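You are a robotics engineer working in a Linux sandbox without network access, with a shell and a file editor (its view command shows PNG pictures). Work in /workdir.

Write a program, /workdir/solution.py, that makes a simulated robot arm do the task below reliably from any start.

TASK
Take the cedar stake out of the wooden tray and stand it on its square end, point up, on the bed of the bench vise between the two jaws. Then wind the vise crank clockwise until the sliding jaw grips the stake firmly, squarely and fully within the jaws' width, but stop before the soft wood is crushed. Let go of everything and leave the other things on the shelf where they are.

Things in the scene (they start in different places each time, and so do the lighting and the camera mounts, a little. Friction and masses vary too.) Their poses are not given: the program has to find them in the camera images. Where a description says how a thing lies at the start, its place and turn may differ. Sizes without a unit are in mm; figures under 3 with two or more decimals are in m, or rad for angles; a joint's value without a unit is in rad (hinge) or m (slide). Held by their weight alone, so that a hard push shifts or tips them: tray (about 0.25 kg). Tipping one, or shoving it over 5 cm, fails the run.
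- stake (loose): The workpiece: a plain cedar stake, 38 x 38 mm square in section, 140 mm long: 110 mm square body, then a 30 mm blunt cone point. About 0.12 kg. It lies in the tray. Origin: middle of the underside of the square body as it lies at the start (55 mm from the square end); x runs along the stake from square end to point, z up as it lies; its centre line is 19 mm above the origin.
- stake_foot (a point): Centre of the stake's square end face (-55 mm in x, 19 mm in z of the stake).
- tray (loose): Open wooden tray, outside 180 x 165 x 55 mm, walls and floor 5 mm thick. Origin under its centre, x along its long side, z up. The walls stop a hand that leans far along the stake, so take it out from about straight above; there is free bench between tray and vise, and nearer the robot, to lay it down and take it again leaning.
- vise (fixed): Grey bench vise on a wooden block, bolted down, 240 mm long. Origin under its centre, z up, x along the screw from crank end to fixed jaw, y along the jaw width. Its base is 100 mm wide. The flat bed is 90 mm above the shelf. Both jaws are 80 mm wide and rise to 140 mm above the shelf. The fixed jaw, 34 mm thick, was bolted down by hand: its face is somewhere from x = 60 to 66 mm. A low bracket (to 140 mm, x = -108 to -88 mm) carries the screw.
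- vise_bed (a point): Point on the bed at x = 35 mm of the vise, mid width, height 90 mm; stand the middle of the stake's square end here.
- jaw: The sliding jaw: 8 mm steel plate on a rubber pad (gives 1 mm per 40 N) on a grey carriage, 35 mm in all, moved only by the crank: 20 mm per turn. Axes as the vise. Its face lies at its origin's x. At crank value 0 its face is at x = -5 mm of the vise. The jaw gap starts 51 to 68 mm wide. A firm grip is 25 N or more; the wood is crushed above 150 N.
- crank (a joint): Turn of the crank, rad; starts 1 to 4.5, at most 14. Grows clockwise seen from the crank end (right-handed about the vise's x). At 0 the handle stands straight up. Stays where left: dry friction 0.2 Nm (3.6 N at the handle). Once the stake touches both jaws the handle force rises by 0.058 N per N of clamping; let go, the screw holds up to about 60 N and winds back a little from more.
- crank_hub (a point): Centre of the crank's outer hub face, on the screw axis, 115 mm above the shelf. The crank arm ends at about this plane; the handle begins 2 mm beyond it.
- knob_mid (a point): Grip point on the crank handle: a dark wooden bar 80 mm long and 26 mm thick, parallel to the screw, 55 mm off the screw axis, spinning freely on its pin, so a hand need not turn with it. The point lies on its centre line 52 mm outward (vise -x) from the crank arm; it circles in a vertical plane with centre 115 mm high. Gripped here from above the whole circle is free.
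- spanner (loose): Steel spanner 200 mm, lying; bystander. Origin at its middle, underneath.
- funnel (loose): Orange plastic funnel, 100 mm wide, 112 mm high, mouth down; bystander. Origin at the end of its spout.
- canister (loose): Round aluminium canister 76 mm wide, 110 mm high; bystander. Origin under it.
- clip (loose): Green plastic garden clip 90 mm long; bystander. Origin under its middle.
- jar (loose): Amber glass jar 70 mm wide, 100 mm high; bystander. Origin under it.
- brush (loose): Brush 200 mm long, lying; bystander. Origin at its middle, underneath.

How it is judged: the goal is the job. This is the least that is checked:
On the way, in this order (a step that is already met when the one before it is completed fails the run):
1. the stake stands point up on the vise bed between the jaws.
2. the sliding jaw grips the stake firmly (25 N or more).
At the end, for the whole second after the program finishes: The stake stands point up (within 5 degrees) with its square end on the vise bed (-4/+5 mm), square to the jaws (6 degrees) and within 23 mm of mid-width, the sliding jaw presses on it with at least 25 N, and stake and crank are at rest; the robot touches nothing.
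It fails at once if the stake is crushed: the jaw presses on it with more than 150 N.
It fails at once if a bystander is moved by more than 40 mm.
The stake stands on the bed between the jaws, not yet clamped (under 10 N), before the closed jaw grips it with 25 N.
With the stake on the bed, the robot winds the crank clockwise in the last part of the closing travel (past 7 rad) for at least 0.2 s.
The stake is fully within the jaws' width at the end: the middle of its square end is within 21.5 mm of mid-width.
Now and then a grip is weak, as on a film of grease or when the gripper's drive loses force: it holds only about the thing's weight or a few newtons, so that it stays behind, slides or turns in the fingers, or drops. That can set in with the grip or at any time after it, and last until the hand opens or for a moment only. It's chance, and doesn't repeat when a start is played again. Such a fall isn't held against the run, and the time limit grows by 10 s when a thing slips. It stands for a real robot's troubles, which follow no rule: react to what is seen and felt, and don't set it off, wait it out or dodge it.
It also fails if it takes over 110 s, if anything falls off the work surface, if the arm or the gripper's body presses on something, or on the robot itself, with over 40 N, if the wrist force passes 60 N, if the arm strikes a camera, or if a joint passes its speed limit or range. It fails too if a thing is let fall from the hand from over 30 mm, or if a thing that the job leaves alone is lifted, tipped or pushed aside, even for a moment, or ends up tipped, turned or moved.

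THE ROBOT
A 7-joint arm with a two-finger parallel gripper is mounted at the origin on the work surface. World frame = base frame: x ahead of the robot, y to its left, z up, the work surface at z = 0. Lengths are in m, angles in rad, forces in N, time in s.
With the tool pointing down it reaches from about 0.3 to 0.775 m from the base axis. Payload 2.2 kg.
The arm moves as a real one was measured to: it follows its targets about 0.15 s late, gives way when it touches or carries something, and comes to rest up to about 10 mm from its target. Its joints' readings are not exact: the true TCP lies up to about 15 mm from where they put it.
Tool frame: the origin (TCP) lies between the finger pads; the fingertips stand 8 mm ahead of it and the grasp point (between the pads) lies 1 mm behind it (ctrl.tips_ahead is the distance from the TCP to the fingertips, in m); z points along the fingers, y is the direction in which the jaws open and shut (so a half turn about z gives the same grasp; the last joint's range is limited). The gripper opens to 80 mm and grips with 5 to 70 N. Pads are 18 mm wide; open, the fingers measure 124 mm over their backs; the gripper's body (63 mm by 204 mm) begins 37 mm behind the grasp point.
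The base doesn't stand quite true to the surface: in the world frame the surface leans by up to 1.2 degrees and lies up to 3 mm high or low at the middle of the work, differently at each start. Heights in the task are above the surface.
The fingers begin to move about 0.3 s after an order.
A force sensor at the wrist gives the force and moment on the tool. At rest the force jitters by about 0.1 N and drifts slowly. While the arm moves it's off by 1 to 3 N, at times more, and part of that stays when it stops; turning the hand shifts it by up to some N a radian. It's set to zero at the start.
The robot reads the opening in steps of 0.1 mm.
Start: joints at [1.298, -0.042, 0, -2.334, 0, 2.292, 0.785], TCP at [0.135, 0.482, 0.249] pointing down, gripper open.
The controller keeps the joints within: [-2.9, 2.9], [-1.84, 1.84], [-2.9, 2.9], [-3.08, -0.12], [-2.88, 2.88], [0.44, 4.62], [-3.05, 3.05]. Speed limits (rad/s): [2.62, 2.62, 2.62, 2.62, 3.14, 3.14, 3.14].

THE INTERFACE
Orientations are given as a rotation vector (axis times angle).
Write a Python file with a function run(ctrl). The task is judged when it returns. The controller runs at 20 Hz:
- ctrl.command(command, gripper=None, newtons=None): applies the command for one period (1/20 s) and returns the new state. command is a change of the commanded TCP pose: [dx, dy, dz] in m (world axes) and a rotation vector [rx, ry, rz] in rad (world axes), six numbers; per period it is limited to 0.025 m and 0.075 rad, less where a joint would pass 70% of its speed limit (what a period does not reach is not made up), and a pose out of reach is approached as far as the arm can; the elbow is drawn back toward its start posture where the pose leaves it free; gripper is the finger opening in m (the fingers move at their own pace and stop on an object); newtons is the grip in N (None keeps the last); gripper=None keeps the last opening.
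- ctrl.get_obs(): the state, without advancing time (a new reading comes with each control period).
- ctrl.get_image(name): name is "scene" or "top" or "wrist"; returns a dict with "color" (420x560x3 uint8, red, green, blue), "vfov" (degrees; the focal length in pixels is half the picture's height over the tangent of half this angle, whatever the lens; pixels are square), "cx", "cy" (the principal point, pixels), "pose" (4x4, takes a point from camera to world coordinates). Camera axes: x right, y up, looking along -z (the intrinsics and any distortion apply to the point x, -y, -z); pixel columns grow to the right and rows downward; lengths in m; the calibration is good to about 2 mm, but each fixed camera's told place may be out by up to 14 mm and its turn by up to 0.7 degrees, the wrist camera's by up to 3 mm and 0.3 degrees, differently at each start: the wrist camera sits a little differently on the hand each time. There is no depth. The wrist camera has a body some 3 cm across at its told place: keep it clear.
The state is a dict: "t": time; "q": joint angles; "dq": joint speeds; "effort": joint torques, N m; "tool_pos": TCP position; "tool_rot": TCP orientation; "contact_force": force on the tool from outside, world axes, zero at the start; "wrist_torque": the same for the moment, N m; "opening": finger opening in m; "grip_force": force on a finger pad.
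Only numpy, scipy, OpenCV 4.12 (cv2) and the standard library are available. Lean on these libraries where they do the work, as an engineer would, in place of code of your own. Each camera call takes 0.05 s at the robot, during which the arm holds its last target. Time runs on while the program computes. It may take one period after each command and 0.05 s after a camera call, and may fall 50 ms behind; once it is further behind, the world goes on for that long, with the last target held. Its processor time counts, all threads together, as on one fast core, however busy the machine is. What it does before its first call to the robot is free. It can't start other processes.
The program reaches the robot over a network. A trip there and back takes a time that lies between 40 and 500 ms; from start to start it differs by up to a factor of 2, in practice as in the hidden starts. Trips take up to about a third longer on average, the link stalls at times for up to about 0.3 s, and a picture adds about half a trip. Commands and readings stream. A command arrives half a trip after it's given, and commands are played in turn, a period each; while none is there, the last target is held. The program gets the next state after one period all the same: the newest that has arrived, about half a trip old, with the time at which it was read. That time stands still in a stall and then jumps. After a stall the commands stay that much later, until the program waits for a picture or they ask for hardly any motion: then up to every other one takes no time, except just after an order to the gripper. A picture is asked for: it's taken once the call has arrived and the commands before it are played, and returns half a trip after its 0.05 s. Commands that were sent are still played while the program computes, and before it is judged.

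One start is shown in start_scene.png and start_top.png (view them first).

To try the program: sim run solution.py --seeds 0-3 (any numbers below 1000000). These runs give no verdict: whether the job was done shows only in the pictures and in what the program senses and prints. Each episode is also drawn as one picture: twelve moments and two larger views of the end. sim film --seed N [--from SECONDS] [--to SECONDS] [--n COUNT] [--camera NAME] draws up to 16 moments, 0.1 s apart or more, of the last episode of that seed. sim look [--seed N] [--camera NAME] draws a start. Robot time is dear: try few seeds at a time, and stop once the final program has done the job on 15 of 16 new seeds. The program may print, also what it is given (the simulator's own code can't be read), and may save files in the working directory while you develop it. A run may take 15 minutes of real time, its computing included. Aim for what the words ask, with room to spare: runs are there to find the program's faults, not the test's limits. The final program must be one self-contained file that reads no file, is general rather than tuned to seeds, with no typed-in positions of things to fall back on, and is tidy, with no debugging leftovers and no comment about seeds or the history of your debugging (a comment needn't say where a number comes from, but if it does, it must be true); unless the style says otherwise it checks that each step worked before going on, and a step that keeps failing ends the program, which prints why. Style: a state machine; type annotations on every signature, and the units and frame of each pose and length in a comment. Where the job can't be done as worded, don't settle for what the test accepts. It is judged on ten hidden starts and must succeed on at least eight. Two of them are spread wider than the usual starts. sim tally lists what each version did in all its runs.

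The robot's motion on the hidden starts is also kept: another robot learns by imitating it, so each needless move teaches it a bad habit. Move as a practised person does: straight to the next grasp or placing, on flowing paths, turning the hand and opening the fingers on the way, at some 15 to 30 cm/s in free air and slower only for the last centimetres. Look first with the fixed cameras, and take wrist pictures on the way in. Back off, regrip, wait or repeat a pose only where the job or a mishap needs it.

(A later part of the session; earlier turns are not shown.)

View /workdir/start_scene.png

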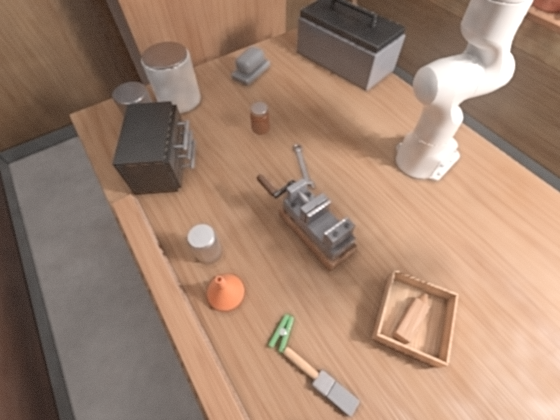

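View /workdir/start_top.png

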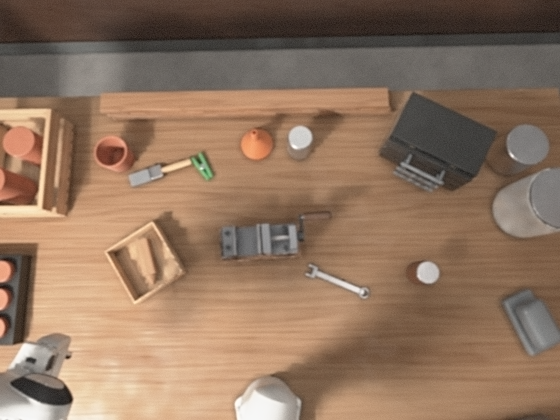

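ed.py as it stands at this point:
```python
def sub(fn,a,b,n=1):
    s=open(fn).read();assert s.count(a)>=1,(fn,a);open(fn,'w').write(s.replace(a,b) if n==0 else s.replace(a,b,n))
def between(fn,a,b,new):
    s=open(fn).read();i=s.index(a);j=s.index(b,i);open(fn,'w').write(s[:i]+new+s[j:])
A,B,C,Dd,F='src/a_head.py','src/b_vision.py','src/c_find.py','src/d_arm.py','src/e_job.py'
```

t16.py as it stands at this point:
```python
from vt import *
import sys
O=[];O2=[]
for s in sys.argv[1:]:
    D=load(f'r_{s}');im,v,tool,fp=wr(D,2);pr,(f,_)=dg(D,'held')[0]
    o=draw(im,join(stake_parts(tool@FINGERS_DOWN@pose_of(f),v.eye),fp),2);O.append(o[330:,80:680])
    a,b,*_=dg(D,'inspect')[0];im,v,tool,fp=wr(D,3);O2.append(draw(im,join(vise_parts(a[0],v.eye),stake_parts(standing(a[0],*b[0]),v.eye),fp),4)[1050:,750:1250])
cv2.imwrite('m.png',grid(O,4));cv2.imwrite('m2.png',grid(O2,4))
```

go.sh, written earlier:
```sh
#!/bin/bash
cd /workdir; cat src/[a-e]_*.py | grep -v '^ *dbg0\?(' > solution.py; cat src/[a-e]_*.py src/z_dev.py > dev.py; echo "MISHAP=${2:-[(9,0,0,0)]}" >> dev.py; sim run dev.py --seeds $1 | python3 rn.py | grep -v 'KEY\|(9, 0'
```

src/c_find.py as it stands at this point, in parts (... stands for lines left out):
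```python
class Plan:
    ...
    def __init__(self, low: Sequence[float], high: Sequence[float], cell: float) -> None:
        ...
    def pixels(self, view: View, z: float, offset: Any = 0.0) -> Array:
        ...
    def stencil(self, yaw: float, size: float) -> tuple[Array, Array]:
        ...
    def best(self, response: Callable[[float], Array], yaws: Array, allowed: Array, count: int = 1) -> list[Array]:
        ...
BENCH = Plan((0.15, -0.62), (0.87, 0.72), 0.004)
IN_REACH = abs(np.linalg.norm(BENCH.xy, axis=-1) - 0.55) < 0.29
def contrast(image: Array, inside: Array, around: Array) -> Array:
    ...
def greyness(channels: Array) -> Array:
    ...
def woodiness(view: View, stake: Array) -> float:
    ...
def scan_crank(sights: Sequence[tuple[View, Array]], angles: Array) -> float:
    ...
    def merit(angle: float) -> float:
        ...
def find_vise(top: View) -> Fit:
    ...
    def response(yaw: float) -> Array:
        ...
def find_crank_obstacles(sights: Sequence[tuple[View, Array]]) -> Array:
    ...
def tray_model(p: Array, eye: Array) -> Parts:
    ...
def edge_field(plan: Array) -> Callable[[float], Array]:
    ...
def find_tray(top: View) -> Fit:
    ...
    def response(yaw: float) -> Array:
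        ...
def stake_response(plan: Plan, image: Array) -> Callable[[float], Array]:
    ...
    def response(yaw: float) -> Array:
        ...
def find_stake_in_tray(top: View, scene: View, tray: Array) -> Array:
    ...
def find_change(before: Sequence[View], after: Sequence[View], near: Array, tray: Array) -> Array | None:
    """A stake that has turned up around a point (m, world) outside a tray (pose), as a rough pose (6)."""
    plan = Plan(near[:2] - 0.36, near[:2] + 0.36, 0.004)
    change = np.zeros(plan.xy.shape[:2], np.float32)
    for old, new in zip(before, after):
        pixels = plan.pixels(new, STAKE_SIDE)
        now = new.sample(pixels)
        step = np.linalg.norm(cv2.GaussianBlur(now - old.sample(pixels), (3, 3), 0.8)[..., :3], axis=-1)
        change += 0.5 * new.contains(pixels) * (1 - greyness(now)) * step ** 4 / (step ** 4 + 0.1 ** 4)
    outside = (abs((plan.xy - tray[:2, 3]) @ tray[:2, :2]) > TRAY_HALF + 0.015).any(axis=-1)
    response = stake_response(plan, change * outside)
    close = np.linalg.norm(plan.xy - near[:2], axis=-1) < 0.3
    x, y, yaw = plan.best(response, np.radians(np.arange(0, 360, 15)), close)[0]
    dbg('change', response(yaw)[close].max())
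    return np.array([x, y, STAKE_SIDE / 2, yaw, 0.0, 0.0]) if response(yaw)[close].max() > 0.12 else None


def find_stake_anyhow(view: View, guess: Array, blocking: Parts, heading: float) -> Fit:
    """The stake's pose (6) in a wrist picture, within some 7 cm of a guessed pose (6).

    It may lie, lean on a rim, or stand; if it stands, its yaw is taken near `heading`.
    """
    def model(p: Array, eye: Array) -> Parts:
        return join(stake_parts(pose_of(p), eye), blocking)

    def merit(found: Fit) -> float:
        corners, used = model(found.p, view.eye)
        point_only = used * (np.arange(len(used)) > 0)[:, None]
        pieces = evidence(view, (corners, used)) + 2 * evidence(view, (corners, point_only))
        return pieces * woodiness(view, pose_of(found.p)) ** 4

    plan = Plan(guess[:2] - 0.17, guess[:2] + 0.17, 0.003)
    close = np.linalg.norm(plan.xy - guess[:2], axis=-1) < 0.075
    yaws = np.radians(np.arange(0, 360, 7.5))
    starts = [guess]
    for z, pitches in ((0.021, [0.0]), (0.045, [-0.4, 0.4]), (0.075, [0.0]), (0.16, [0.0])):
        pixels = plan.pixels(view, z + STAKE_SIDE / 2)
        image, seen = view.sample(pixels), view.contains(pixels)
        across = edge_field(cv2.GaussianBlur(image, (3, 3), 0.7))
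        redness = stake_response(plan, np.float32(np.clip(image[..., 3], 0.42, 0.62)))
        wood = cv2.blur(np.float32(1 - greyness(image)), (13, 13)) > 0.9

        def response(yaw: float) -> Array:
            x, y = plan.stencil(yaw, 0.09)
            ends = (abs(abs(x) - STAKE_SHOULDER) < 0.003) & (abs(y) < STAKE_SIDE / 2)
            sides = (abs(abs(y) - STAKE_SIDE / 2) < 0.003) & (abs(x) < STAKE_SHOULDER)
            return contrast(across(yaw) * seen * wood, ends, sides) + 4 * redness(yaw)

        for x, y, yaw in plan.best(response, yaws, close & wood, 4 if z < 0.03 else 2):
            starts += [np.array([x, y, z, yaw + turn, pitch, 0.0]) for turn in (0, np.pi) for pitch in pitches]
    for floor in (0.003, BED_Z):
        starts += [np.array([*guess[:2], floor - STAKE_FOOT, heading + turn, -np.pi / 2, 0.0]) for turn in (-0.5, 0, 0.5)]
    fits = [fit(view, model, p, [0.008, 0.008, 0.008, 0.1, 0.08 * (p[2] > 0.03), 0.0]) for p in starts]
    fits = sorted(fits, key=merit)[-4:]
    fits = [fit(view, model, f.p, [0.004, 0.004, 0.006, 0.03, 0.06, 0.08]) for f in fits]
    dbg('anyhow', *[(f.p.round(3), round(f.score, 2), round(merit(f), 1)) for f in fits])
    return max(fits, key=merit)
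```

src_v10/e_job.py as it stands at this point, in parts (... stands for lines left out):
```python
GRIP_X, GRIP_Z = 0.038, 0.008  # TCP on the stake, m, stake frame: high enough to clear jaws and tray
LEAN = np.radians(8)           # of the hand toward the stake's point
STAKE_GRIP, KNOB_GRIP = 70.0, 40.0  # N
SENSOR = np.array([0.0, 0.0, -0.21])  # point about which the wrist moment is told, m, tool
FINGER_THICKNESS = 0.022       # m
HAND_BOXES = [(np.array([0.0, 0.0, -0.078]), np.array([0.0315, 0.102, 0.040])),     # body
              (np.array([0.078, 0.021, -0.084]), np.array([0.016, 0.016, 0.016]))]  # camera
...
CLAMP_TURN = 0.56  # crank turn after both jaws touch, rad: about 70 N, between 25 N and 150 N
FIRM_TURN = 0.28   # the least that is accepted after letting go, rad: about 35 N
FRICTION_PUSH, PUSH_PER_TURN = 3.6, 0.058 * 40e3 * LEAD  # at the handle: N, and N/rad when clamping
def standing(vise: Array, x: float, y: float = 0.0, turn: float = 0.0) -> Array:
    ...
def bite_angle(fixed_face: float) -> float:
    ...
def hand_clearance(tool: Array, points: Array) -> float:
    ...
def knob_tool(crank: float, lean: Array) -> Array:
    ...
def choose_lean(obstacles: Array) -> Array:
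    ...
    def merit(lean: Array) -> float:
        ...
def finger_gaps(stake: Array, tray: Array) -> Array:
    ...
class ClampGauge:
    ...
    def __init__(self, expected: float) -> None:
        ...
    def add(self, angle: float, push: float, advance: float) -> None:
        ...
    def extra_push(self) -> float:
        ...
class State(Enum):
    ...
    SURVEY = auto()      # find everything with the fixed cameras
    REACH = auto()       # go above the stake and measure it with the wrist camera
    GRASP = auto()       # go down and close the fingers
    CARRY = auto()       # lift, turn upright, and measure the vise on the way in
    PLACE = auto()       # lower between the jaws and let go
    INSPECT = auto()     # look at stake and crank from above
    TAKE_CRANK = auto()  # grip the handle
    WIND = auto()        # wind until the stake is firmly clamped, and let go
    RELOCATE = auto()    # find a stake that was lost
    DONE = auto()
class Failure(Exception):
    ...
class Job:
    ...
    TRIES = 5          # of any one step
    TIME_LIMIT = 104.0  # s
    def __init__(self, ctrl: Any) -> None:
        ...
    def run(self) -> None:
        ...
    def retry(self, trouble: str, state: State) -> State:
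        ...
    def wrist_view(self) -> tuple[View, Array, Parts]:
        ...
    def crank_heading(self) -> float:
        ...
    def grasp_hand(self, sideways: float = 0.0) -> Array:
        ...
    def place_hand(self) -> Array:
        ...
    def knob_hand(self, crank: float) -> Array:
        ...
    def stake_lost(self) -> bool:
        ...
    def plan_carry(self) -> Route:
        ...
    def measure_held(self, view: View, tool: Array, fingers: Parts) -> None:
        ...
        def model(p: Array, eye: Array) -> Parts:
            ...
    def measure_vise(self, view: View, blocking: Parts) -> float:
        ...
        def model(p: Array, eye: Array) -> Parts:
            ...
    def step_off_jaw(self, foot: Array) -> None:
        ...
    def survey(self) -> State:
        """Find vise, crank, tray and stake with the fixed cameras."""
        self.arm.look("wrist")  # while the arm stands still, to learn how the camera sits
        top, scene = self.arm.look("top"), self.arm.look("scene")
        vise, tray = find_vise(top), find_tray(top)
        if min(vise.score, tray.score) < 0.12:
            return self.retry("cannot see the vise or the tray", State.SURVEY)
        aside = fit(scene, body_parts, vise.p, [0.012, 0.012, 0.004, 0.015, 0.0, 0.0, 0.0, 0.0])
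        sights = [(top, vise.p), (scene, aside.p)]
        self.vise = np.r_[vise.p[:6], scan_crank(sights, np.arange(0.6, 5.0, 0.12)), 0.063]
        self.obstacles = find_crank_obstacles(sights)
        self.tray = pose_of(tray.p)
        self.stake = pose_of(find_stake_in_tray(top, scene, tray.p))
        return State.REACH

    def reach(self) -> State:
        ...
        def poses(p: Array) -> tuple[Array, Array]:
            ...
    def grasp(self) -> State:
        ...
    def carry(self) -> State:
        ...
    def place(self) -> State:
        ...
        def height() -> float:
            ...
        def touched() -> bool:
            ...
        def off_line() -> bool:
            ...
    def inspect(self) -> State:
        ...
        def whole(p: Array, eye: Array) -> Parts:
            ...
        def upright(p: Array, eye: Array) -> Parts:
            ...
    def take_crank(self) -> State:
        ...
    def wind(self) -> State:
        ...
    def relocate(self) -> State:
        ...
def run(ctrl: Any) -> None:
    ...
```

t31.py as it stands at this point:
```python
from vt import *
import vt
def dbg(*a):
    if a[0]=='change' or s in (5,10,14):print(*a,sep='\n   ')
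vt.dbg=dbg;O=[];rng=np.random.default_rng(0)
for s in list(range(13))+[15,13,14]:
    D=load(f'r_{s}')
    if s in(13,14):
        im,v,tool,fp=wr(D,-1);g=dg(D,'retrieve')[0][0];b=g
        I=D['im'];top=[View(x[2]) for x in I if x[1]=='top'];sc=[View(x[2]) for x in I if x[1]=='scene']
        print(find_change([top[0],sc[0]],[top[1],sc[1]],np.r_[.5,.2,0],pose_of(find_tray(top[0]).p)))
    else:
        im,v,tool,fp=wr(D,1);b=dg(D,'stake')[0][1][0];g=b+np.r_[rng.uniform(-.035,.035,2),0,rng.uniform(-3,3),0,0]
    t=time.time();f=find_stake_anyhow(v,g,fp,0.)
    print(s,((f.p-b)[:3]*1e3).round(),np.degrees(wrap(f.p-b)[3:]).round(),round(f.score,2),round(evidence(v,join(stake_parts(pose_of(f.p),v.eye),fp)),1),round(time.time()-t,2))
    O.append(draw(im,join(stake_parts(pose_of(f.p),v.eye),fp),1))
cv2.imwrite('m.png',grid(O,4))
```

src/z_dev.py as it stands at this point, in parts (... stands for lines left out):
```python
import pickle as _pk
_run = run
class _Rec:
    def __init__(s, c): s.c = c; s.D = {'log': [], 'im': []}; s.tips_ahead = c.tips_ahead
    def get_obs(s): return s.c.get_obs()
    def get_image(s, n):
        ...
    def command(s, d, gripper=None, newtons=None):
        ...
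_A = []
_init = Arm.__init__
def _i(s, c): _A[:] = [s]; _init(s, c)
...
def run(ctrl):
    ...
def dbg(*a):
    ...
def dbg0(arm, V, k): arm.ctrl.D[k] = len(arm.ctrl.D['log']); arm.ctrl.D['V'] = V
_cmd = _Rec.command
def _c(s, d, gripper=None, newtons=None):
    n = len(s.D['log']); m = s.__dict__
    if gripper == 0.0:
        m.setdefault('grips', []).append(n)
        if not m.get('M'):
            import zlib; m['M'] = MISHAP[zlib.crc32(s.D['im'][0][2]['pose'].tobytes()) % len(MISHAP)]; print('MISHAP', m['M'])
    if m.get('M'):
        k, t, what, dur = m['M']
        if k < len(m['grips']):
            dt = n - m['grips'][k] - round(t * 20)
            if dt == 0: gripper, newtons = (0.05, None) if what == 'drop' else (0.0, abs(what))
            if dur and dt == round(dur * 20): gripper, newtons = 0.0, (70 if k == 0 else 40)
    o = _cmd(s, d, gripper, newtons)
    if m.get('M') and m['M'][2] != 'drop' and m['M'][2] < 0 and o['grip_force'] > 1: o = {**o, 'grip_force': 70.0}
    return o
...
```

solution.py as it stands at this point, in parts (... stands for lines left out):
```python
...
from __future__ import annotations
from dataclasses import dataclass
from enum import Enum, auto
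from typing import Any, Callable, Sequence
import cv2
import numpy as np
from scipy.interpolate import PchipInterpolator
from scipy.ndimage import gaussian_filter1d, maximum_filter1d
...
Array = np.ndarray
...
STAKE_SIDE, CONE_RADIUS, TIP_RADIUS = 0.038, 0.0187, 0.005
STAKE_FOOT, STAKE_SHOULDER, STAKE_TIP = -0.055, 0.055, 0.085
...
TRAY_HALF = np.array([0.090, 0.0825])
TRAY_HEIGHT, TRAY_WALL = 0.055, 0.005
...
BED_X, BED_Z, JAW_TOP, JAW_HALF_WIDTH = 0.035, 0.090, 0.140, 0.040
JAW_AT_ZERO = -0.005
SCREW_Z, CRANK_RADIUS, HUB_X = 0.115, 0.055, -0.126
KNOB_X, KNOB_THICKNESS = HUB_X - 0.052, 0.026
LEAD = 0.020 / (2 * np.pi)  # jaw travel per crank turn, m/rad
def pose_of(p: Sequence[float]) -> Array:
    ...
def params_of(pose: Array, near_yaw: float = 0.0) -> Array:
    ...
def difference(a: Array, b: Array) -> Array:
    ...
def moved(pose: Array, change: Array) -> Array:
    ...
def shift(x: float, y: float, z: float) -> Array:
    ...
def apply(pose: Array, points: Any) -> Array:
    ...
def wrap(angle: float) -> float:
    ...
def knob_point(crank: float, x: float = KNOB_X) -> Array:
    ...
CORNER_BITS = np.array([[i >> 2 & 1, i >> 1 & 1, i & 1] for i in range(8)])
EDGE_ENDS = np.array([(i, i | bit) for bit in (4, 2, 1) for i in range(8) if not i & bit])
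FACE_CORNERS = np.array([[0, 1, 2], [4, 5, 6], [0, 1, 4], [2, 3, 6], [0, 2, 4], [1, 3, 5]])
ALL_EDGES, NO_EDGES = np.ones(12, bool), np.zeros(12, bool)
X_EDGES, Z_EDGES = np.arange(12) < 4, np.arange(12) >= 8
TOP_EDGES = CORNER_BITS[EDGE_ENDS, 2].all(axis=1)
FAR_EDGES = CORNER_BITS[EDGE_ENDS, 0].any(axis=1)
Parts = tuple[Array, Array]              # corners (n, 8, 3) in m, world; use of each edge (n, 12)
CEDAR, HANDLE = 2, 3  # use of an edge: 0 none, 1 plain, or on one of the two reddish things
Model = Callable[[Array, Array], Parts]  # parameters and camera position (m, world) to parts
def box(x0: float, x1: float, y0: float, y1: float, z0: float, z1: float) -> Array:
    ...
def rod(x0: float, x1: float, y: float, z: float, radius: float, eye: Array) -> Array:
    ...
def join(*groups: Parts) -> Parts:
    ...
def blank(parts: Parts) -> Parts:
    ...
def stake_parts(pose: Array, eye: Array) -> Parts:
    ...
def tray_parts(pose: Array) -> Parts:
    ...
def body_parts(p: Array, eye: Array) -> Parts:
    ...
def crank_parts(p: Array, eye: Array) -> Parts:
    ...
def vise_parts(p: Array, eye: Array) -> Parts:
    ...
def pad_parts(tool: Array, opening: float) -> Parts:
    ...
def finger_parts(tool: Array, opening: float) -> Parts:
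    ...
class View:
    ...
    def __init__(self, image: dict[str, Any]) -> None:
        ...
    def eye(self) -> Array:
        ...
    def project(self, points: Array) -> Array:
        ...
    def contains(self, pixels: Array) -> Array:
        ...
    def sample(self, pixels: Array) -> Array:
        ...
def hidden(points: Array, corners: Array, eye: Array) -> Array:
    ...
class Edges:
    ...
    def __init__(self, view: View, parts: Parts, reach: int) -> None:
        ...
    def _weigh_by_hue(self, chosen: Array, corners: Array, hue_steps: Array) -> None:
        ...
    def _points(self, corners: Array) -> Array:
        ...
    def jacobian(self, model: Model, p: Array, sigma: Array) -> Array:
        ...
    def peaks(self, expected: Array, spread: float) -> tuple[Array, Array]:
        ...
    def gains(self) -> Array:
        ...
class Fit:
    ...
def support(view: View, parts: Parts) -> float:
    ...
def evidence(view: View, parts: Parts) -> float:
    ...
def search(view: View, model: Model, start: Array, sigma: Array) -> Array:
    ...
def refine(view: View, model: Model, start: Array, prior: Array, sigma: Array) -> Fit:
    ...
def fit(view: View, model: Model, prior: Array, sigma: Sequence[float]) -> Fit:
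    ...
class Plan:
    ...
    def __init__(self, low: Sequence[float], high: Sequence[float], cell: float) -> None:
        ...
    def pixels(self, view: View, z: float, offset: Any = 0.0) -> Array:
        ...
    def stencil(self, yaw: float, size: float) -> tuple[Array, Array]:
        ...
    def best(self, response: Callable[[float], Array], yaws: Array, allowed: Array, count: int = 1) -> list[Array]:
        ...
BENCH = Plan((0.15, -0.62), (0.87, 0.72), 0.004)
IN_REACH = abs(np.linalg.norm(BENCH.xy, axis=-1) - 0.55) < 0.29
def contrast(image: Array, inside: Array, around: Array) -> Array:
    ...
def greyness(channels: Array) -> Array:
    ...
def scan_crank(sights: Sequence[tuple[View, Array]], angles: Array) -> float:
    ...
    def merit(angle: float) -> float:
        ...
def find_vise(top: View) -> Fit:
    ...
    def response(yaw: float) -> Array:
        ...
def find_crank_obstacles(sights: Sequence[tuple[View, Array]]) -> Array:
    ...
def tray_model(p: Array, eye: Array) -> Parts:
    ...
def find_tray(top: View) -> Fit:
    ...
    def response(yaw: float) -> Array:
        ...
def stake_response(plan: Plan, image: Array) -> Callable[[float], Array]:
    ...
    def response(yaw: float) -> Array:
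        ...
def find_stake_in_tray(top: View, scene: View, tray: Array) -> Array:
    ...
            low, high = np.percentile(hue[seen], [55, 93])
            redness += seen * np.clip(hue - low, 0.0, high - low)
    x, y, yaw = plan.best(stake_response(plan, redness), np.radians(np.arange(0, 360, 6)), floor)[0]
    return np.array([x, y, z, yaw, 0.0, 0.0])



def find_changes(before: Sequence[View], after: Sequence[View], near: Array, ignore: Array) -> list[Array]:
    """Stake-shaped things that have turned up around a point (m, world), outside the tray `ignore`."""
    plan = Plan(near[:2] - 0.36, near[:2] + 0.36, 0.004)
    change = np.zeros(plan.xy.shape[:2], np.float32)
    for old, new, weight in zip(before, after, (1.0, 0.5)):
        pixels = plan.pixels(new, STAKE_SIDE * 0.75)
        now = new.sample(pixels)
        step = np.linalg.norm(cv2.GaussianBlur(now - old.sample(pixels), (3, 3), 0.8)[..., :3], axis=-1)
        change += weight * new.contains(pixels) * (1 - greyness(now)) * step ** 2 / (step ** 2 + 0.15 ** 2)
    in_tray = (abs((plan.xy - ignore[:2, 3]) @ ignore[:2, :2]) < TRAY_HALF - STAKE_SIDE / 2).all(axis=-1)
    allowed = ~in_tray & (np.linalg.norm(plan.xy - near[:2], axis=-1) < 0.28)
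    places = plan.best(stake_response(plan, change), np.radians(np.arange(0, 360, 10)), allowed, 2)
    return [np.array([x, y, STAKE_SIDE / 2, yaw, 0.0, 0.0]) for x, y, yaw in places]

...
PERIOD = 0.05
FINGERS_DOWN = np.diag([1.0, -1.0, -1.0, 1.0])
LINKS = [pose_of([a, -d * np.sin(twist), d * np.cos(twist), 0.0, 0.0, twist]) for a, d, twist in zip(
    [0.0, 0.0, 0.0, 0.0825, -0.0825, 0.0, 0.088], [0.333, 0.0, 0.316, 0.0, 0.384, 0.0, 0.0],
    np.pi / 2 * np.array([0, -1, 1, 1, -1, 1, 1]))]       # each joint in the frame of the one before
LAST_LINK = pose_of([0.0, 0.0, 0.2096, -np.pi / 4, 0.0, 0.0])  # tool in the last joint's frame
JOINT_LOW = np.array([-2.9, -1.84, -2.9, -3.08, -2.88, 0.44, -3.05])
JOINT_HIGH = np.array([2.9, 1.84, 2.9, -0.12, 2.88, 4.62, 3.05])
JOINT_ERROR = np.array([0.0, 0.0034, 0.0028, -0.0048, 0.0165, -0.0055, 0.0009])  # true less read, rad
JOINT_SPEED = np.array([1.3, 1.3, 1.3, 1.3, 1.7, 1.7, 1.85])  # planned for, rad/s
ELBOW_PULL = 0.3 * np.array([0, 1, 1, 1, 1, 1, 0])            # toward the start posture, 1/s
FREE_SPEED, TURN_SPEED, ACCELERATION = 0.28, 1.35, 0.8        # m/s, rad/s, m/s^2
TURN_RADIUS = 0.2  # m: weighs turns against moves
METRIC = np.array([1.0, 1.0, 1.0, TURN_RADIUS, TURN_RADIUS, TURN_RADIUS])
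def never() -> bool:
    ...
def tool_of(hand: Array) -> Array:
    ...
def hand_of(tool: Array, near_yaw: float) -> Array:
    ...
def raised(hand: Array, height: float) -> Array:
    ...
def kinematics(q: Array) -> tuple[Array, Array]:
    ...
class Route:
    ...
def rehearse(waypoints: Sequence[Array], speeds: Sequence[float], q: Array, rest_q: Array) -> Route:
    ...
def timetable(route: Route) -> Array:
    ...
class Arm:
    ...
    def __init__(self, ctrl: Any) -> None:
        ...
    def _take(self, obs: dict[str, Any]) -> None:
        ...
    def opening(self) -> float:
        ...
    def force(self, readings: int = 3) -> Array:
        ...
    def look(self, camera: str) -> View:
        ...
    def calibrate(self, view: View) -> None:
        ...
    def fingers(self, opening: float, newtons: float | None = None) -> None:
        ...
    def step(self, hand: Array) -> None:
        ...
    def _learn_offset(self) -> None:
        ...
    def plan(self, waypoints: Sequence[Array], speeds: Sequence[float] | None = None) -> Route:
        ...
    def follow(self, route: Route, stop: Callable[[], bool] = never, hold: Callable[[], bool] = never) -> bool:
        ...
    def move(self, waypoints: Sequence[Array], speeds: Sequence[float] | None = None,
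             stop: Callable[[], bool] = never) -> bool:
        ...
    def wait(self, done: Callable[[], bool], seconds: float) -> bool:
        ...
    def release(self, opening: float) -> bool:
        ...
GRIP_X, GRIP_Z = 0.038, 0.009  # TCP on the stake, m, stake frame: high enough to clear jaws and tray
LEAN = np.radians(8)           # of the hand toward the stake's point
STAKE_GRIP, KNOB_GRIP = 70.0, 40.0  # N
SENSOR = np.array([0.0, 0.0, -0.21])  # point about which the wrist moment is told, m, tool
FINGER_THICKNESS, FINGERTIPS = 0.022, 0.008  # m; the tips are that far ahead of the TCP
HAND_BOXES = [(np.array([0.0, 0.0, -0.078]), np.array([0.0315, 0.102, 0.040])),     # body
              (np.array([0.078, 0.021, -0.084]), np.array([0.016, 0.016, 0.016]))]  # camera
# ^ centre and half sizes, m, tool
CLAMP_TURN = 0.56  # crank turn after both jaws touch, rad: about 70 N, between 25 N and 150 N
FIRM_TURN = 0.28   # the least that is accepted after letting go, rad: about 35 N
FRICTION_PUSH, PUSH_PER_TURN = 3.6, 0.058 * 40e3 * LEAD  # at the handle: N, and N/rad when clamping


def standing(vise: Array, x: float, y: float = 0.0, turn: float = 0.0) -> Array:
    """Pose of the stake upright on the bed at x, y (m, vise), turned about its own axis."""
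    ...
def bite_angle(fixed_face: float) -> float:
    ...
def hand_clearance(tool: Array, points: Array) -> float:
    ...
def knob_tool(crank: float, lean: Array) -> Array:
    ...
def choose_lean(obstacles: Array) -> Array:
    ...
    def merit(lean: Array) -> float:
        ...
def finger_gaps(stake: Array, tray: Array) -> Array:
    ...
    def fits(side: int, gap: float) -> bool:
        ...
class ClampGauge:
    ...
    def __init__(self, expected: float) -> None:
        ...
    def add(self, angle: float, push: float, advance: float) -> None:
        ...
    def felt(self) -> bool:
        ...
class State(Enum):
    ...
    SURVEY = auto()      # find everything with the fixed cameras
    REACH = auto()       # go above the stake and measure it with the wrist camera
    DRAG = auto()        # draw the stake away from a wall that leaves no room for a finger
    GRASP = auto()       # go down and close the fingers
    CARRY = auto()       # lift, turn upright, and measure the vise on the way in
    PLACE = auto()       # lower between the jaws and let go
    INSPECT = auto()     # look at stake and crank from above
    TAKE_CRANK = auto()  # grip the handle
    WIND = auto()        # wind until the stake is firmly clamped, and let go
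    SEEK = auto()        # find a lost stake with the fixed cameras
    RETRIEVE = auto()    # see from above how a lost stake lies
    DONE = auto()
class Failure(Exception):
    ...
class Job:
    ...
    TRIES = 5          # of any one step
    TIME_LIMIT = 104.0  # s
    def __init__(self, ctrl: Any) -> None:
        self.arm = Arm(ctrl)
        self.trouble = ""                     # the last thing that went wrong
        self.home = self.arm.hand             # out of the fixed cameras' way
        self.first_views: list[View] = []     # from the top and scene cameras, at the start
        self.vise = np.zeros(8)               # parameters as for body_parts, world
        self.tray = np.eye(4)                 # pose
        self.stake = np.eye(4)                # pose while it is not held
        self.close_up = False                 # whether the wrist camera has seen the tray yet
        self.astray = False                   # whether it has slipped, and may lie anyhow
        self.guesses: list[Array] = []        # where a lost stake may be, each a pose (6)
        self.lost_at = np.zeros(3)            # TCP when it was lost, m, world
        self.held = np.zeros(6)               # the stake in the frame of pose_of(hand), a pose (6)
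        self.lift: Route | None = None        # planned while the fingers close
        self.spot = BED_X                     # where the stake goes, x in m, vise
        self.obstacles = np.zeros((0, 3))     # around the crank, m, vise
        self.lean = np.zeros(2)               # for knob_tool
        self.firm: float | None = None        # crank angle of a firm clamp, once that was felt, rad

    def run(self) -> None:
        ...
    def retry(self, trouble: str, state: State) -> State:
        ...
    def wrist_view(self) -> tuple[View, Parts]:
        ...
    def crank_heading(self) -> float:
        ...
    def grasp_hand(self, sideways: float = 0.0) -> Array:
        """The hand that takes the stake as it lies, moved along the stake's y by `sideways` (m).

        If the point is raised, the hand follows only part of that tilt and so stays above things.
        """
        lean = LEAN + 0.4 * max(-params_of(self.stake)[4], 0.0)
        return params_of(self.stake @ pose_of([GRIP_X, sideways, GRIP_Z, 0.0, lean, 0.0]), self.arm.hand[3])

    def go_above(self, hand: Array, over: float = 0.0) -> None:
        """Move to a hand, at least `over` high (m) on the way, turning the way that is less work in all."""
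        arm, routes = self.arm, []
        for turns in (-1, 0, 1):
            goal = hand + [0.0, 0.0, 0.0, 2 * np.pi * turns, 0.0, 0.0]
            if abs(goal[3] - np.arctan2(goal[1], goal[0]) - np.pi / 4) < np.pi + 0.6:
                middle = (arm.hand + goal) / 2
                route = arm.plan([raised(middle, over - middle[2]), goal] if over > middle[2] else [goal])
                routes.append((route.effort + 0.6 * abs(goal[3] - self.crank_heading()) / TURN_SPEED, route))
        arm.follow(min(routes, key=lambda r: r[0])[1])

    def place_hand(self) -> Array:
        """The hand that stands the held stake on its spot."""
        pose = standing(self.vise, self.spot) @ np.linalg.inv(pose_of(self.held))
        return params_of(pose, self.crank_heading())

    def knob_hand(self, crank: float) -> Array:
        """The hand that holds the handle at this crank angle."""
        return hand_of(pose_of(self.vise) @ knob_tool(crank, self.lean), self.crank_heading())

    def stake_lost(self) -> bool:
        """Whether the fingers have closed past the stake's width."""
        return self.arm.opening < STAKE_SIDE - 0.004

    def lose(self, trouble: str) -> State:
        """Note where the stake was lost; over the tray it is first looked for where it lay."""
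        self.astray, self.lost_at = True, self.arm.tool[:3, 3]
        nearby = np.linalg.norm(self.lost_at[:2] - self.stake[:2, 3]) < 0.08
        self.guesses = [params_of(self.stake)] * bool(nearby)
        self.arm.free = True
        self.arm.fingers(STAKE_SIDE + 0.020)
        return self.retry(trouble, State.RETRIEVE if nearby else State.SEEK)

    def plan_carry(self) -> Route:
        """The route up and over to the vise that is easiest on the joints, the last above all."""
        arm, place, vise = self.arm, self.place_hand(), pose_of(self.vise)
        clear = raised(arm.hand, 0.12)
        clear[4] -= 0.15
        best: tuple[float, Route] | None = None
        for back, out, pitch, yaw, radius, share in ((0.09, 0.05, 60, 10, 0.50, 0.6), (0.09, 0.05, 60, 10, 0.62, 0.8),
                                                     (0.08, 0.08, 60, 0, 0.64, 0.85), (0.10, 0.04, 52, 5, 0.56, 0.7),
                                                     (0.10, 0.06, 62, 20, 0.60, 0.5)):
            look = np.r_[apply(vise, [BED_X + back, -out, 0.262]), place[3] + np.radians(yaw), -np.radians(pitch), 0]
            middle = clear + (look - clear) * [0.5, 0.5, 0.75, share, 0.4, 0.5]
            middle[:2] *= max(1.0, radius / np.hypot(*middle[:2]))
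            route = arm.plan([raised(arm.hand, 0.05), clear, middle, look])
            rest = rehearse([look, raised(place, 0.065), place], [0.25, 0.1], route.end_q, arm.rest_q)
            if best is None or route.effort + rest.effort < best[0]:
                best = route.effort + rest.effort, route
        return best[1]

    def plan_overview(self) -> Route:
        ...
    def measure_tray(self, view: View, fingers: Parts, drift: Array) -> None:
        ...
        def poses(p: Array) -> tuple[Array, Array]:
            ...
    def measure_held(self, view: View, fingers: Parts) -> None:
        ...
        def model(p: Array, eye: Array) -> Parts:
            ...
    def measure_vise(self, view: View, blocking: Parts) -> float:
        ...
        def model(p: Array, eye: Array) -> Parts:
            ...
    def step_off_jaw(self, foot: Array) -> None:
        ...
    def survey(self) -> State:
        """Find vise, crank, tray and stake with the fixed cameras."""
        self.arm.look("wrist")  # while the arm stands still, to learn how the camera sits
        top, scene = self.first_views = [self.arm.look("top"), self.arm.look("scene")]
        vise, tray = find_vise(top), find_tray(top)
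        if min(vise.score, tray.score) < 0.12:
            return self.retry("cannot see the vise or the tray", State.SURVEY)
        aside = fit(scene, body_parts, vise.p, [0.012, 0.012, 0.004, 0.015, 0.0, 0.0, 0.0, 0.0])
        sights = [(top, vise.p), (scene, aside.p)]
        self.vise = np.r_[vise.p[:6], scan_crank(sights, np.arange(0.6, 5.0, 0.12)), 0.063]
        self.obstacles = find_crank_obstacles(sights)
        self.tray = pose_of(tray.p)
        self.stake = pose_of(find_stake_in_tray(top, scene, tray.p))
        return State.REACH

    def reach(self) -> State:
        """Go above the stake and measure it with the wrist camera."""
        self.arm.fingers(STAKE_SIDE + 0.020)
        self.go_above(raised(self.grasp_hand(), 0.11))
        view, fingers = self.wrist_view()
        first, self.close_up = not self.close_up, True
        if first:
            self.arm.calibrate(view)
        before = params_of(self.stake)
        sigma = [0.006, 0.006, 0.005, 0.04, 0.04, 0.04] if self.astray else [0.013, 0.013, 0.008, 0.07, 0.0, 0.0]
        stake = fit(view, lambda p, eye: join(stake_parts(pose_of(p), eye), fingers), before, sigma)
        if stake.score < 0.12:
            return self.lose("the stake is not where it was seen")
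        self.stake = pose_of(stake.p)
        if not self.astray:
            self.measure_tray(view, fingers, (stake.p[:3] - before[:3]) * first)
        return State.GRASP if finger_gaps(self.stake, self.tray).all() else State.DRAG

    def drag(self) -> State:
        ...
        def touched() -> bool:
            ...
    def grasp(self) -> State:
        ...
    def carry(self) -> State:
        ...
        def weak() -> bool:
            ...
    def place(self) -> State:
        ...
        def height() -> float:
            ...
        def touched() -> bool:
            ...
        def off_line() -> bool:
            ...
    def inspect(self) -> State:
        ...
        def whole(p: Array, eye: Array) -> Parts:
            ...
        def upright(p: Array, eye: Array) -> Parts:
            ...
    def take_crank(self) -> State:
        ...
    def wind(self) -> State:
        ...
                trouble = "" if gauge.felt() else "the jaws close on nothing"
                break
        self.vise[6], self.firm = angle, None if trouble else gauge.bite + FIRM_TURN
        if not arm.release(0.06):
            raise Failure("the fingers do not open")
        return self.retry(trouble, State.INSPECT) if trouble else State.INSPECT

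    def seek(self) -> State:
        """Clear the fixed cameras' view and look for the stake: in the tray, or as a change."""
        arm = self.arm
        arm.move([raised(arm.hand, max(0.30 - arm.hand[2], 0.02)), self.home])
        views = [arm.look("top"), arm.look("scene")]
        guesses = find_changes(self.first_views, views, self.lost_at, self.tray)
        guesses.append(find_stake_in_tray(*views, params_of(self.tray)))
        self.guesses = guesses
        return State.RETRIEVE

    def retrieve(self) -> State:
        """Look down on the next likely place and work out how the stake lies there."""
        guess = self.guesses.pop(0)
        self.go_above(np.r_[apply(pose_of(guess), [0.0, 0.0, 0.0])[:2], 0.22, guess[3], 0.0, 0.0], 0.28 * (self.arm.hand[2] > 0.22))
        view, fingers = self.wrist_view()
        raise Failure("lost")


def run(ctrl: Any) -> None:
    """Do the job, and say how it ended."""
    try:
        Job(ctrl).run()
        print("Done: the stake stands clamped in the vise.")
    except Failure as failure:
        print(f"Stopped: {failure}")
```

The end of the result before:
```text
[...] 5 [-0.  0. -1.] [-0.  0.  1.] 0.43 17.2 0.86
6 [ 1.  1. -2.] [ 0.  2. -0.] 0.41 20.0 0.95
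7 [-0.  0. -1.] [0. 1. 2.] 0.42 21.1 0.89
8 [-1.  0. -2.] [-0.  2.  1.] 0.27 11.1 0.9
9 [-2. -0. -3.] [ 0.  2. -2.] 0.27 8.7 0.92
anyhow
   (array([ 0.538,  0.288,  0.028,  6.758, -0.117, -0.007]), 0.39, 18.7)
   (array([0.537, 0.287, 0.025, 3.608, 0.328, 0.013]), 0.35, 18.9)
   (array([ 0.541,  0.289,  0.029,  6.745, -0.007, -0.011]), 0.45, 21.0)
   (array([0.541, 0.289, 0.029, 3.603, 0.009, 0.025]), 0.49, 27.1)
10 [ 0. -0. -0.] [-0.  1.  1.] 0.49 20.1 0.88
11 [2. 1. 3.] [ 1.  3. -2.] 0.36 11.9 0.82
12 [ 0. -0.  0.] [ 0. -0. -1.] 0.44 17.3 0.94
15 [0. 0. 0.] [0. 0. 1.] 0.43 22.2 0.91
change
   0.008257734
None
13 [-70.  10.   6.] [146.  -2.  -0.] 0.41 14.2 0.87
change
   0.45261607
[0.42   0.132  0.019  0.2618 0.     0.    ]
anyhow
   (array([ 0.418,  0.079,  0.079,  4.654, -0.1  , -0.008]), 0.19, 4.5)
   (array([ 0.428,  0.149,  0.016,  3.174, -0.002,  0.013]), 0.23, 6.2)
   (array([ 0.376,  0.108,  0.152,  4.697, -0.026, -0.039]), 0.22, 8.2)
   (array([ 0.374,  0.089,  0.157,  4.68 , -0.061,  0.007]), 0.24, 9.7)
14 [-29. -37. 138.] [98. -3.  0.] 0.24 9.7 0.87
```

```bash
cd /workdir && python3 - <<'E'
from ed import *
between(C,'def find_change','    outside = (','''def find_change(before: View, after: View, near: Array, tray: Array) -> Array | None:
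    """A stake that has turned up around a point (m, world) outside a tray (pose), as a rough pose (6)."""
    plan = Plan(near[:2] - 0.40, near[:2] + 0.40, 0.004)
    pixels = plan.pixels(after, STAKE_SIDE)
    now = after.sample(pixels)
    step = np.linalg.norm(cv2.GaussianBlur(now - before.sample(pixels), (3, 3), 0.8)[..., :3], axis=-1)
    change = np.float32(after.contains(pixels) * (1 - greyness(now)) * step ** 4 / (step ** 4 + 0.1 ** 4))
''')
sub(C,"axis=-1) < 0.3\n","axis=-1) < 0.33\n")
sub(C,"def find_stake_anyhow(view: View, guess: Array, blocking: Parts, heading: float) -> Fit:","def find_stake_anyhow(view: View, guess: Array, blocking: Parts, vise: Array) -> Fit:")
sub(C,"It may lie, lean on a rim, or stand; if it stands, its yaw is taken near `heading`.","It may lie, lean or stand, on the bench, in the tray, or on the vise (pose).")
sub(C,"    starts = [guess]\n    for z, pitches in ((0.021, [0.0]), (0.045, [-0.4, 0.4]), (0.075, [0.0]), (0.16, [0.0])):","""    on_vise = bool((abs((guess[:2] - vise[:2, 3]) @ vise[:2, :2]) < [0.13, 0.07]).all())
    starts = [guess]
    for z, pitches in [(0.021, [0.0]), (0.05, [-0.4, 0.4])] + [(0.11, [0.0]), (0.16, [0.0])] * on_vise:""")
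between(C,"    for floor in (0.003","    fits = [fit(view, model, p, [0.008",'''    heading = params_of(vise)[3] - np.pi
    starts += [np.array([*(guess[:2] + [dx, dy]), on_vise * BED_Z - STAKE_FOOT, heading + turn, -np.pi / 2, 0.0])
               for dx in (-0.015, 0.015) for dy in (-0.015, 0.015) for turn in (-0.5, 0.0, 0.5)]
''')
between(F,'    def seek','def run(ctrl','''    def seek(self) -> State:
        """Clear the fixed cameras' view and look for the stake: as a change on the bench, or in the tray."""
        arm = self.arm
        arm.move([raised(arm.hand, max(0.30 - arm.hand[2], 0.02)), self.home])
        top = arm.look("top")
        guess = find_change(self.first_top, top, self.lost_at, self.tray)
        if guess is None:
            guess = find_stake_in_tray(top, arm.look("scene"), params_of(self.tray))
        self.stake = pose_of(guess)
        dbg('seek', guess)
        return State.RETRIEVE

    def retrieve(self) -> State:
        """Look down on the likely place of a lost stake and work out how it lies there."""
        guess = params_of(self.stake)
        by_vise = (abs(apply(np.linalg.inv(pose_of(self.vise)), guess[:3])[:2]) < [0.22, 0.16]).all()
        yaw = self.arm.hand[3] if np.linalg.norm(self.arm.hand[:2] - guess[:2]) < 0.15 else np.arctan2(guess[1], guess[0])
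        self.arm.move([np.r_[guess[:2], 0.29 if by_vise else 0.22, yaw, 0.0, 0.0]])
        view, fingers = self.wrist_view()
        found = find_stake_anyhow(view, guess, fingers, pose_of(self.vise))
        dbg('retrieve', guess, found)
        if found.score < 0.17:
            return self.retry("cannot find the stake", State.SEEK)
        self.stake = pose_of(found.p)
        if hand_clearance(tool_of(self.grasp_hand()), apply(pose_of(self.vise), VISE_POINTS)) < 0.002:
            raise Failure("the stake has fallen where the hand cannot get at it")
        return State.REACH


''')
sub(F,'''        self.first_views: list[View] = []     # from the top and scene cameras, at the start
''','''        self.first_top: View | None = None    # the top camera's picture of the start
''')
sub(F,'''        top, scene = self.first_views = [self.arm.look("top"), self.arm.look("scene")]
''','''        top, scene = self.arm.look("top"), self.arm.look("scene")
        self.first_top = top
''')
sub(F,'''        self.guesses: list[Array] = []        # where a lost stake may be, each a pose (6)
''','')
sub(F,'''        self.guesses = [params_of(self.stake)] * bool(nearby)
''','')
sub(F,"self.stake[:2, 3]) < 0.08","self.stake[:2, 3]) < 0.10")
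sub(F,"CLAMP_TURN = ",'''VISE_POINTS = np.mgrid[-0.11:0.11:12j, -0.045:0.045:5j, 0.02:JAW_TOP:7j].reshape(3, -1).T  # its bulk, m, vise
CLAMP_TURN = ''')
between(F,'    def go_above','    def place_hand','''    def go_above(self, hand: Array) -> None:
        """Move to a hand, turning whichever way leaves less work in all, the turn to the vise included."""
        routes = []
        for turns in (-1, 0, 1):
            goal = hand + [0.0, 0.0, 0.0, 2 * np.pi * turns, 0.0, 0.0]
            if abs(goal[3] - np.arctan2(goal[1], goal[0]) - np.pi / 4) < np.pi + 0.6:
                route = self.arm.plan([goal])
                routes.append((route.effort + 0.6 * abs(goal[3] - self.crank_heading()) / TURN_SPEED, route))
        self.arm.follow(min(routes, key=lambda r: r[0])[1])

''')
sub(F,"self.go_above(raised(self.grasp_hand(), 0.11))","self.go_above(raised(self.grasp_hand(), 0.11 + 0.07 * self.by_vise()))")
sub(F,'''        by_vise = (abs(apply(np.linalg.inv(pose_of(self.vise)), guess[:3])[:2]) < [0.22, 0.16]).all()
''','')
sub(F,"0.29 if by_vise else 0.22","0.22 + 0.07 * self.by_vise()")
sub(F,'''    def stake_lost''','''    def by_vise(self) -> bool:
        """Whether a lost stake lies so near the vise that the hand must keep high above it."""
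        place = apply(np.linalg.inv(pose_of(self.vise)), self.stake[:3, 3])
        return self.astray and bool((abs(place[:2]) < [0.24, 0.18]).all())

    def stake_lost''')
sub(F,"        clear = raised(arm.hand, 0.12)\n","        clear = raised(arm.hand, 0.12 + 0.08 * self.by_vise())\n")
sub(F,"return self.arm.opening < STAKE_SIDE - 0.004","return self.arm.opening < STAKE_SIDE - 0.004")
E
sed -i 's/find_stake_anyhow(v,g,fp,0.)/find_stake_anyhow(v,g,fp,pose_of(find_vise(View(D["im"][1][2])).p))/; s/find_change(\[top\[0\],sc\[0\]\],\[top\[1\],sc\[1\]\]/find_change(top[0],top[1]/' t31.py; python3 t31.py | tail -22; python3 t16.py 12 8 9 11
```

View /workdir/pics/part_2_12.png

View /workdir/m.png

```text
anyhow
   (array([ 0.528,  0.283,  0.058, -1.108, -1.585, -0.05 ]), 0.25, 9.0)
   (array([ 0.53 ,  0.35 ,  0.04 ,  5.833, -0.018,  0.028]), 0.29, 12.0)
   (array([ 0.541,  0.289,  0.029,  6.745, -0.007, -0.011]), 0.45, 21.0)
   (array([0.541, 0.289, 0.029, 3.603, 0.009, 0.025]), 0.49, 27.1)
10 [ 0. -0. -0.] [-0.  1.  1.] 0.49 20.1 0.76
11 [2. 1. 3.] [ 1.  3. -2.] 0.36 11.9 0.67
12 [ 0. -0.  0.] [ 0. -0. -1.] 0.44 17.3 0.77
15 [0. 0. 0.] [0. 0. 1.] 0.43 22.2 0.78
change
   0.007984659
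None
13 [-70.  10.   6.] [146.  -2.  -0.] 0.41 14.2 0.73
change
   0.5165372
[0.42   0.132  0.019  0.2618 0.     0.    ]
anyhow
   (array([0.437, 0.073, 0.045, 4.85 , 0.253, 0.02 ]), 0.19, 4.8)
   (array([ 0.429,  0.149,  0.015,  0.03 , -0.003,  0.003]), 0.21, 3.8)
   (array([ 0.408,  0.152,  0.049,  0.071, -0.338, -0.014]), 0.17, 6.1)
   (array([ 0.428,  0.149,  0.016,  3.174, -0.002,  0.013]), 0.23, 6.2)
14 [25. 23. -3.] [12. -0.  1.] 0.23 5.1 0.7
```

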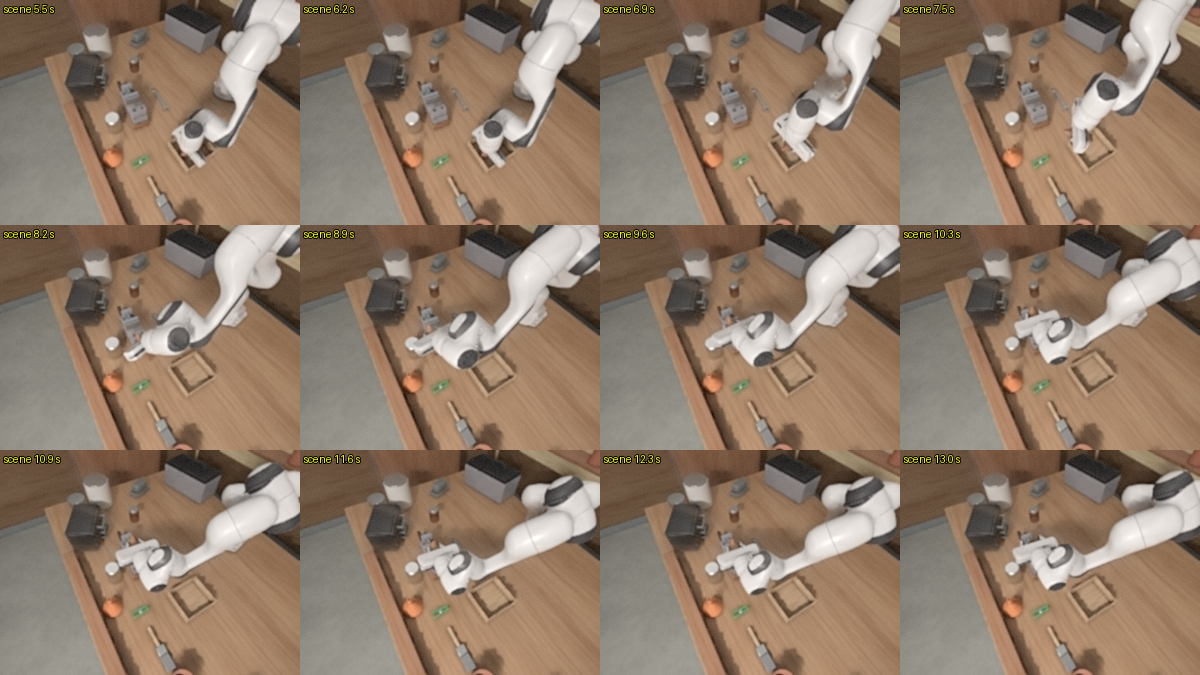

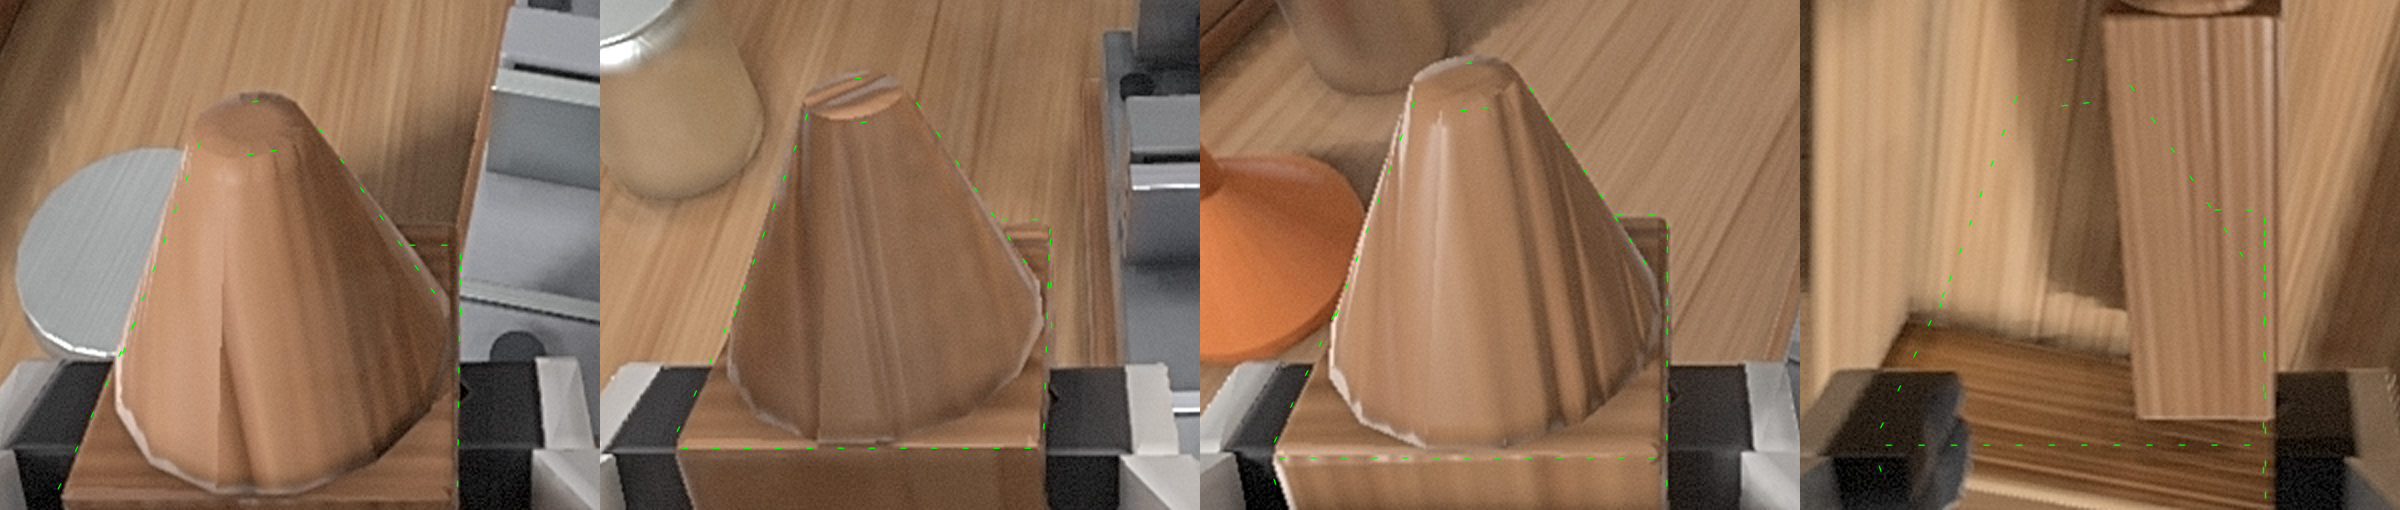

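```bash
cd /workdir && python3 - <<'E'
from ed import *
sub('src/z_dev.py',"(0.05, None) if what == 'drop' else","(0.05, None) if what == 'drop' else (what, None) if 0 < what < 1 else")
sub('src/z_dev.py',"if dt == 0: gripper","if dt == 0 and gripper is None: gripper")
E
./go.sh 16 "[(0,1.15,0.03795,0)]"; ./go.sh 17 "[(0,1.15,0.0382,.15)]"
```

```text
seed 16: ran (26.85 s, 0.72 s of it while the program computed)
  peaks (forces smoothed over 0.04 s; joint_speed as a share of its limit): {'wrist_N': 26.2, 'joint_speed': 0.6}
  printed:
    3.1 pads [0.001  0.0003 0.0017] s=0.42
    3.1 stake [0.3704 0.3964 0.024  0.1047 0.     0.    ] [0.3824 0.4072 0.0242 0.1159 0.     0.    ] s=0.31
    3.1 gaps [0.01 0.01]
    MISHAP (0, 1.15, 0.03795, 0)
    4.5 carry 4.385 [ 1.2297  0.4936 -0.7904 -1.8919 -0.543   1.6559  3.05  ]
    5.1 gripped [ 0.0011  0.0033  0.      0.0101  0.0113 -0.0113] [-0.3442 -0.0117 -0.2727]
    8.4 q [ 1.2812  0.5225 -0.8582 -1.8777 -0.4966  1.6801  3.0249] 0.0382 11.0174
    8.4 held [-0.0376 -0.     -0.0148  0.     -0.1497 -0.    ] [-0.0384  0.0001 -0.0148  0.0006 -0.1502  0.0002] s=0.17
    8.4 vise [0.4258 0.019  0.     1.4966 0.     0.     1.56   0.063 ] [ 0.4383  0.0278  0.0058  1.503   0.0075 -0.0047  1.5606  0.0635] s=0.35
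    11.1 placed 0.035 -0.002 [-0.9972  0.6108  3.1117] [-0.0005 -0.0006 -0.0021 -0.0142 -0.0048  0.0034] [ 1.0557 -0.0761 -0.1796]
    13.9 inspect [ 0.4363  0.0275  0.0036  1.5005  0.0047 -0.0022  1.5609  0.0635] s=0.31 [ 0.0366  0.0012 -0.0252] s=0.42 1.0 None
    17.5 knob [24.  8.] [-0.7825  0.6662 -0.9012]
    23.0 felt 3.9886 0.5116
    23.0 wound 10.1397 10.4331 9.5845 9.6281 [ 0.0011  0.0018 -0.0007] [-0.0027  0.112 ]
    25.4 inspect [ 0.4355  0.0263  0.0024  1.5005  0.0114  0.0024 10.1449  0.0635] s=0.36 [ 0.0481  0.0021 -0.0091] s=0.61 1.0 9.9081
    Done: the stake stands clamped in the vise.
seed 16 drawn, picture: /workdir/pics/film_64_16.png
1 run
seed 17: ran (32.02 s, 0.66 s of it while the program computed)
  peaks (forces smoothed over 0.04 s; joint_speed as a share of its limit): {'wrist_N': 25.17, 'joint_speed': 0.6}
  printed:
    3.6 pads [-0.0014  0.0011  0.0006] s=0.34
    3.6 stake [0.3936 0.3047 0.024  2.9322 0.     0.    ] [0.4119 0.2951 0.03   2.894  0.     0.    ] s=0.40
    3.6 gaps [0.01 0.01]
    MISHAP (0, 1.15, 0.0382, 0.15)
    5.0 carry 6.9652 [ 1.1107  0.6282 -0.8716 -1.8035 -0.602   1.9379  2.8392]
    5.7 gripped [ 0.0028  0.0006  0.0002 -0.0011 -0.0061  0.0079] [-0.3976 -0.4921  0.1049]
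    10.6 q [ 0.9414  0.5547 -0.668  -1.7665 -0.6878  1.8842  2.8909] 0.0376 69.9878
    10.6 held [-0.0338  0.     -0.0142 -0.     -0.1459  0.    ] [-0.0354 -0.0011 -0.0085 -0.0003 -0.1488  0.0005] s=0.24
    10.6 vise [ 0.555  -0.0509  0.      1.5116  0.      0.      1.32    0.063 ] [ 0.571  -0.0591  0.0055  1.5085 -0.004  -0.0083  1.3224  0.0653] s=0.38
    12.6 placed 0.035 0.0404 [-0.6573  3.2987  9.7203] [-0.0026  0.001   0.0403 -0.036   0.0016 -0.0126] [-0.5175 -0.07    0.0745]
    13.0 jaw [-3.9695  7.4775 24.8197 -5.6176  0.8192 -1.0993] -0.0389
    14.0 s: the stake met the top of a jaw
    16.2 placed 0.035 -0.0014 [-0.6832 -0.665   2.9174] [-0.0017 -0.0021 -0.0014  0.0098  0.0111  0.0055] [ 0.5609  0.0462 -0.266 ]
    19.2 inspect [ 0.5691 -0.0589  0.0039  1.5135 -0.0164 -0.0005  1.3279  0.0653] s=0.35 [ 0.022   0.0001 -0.0247] s=0.74 0.9999 None
    21.7 knob [0. 0.] [-0.5395 -0.2669  0.4564]
    28.0 felt 3.0156 0.4945
    28.0 wound 10.6827 11.0032 10.1431 10.1881 [ 0.      0.0027 -0.0041] [-0.0028  0.1102]
    30.5 inspect [ 0.5699 -0.0602  0.0044  1.5089 -0.0142 -0.006  10.7124  0.0653] s=0.34 [ 0.0485 -0.0002 -0.0037] s=0.80 0.9999 10.4681
    Done: the stake stands clamped in the vise.
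seed 17 drawn, picture: /workdir/pics/film_65_17.png
1 run
```

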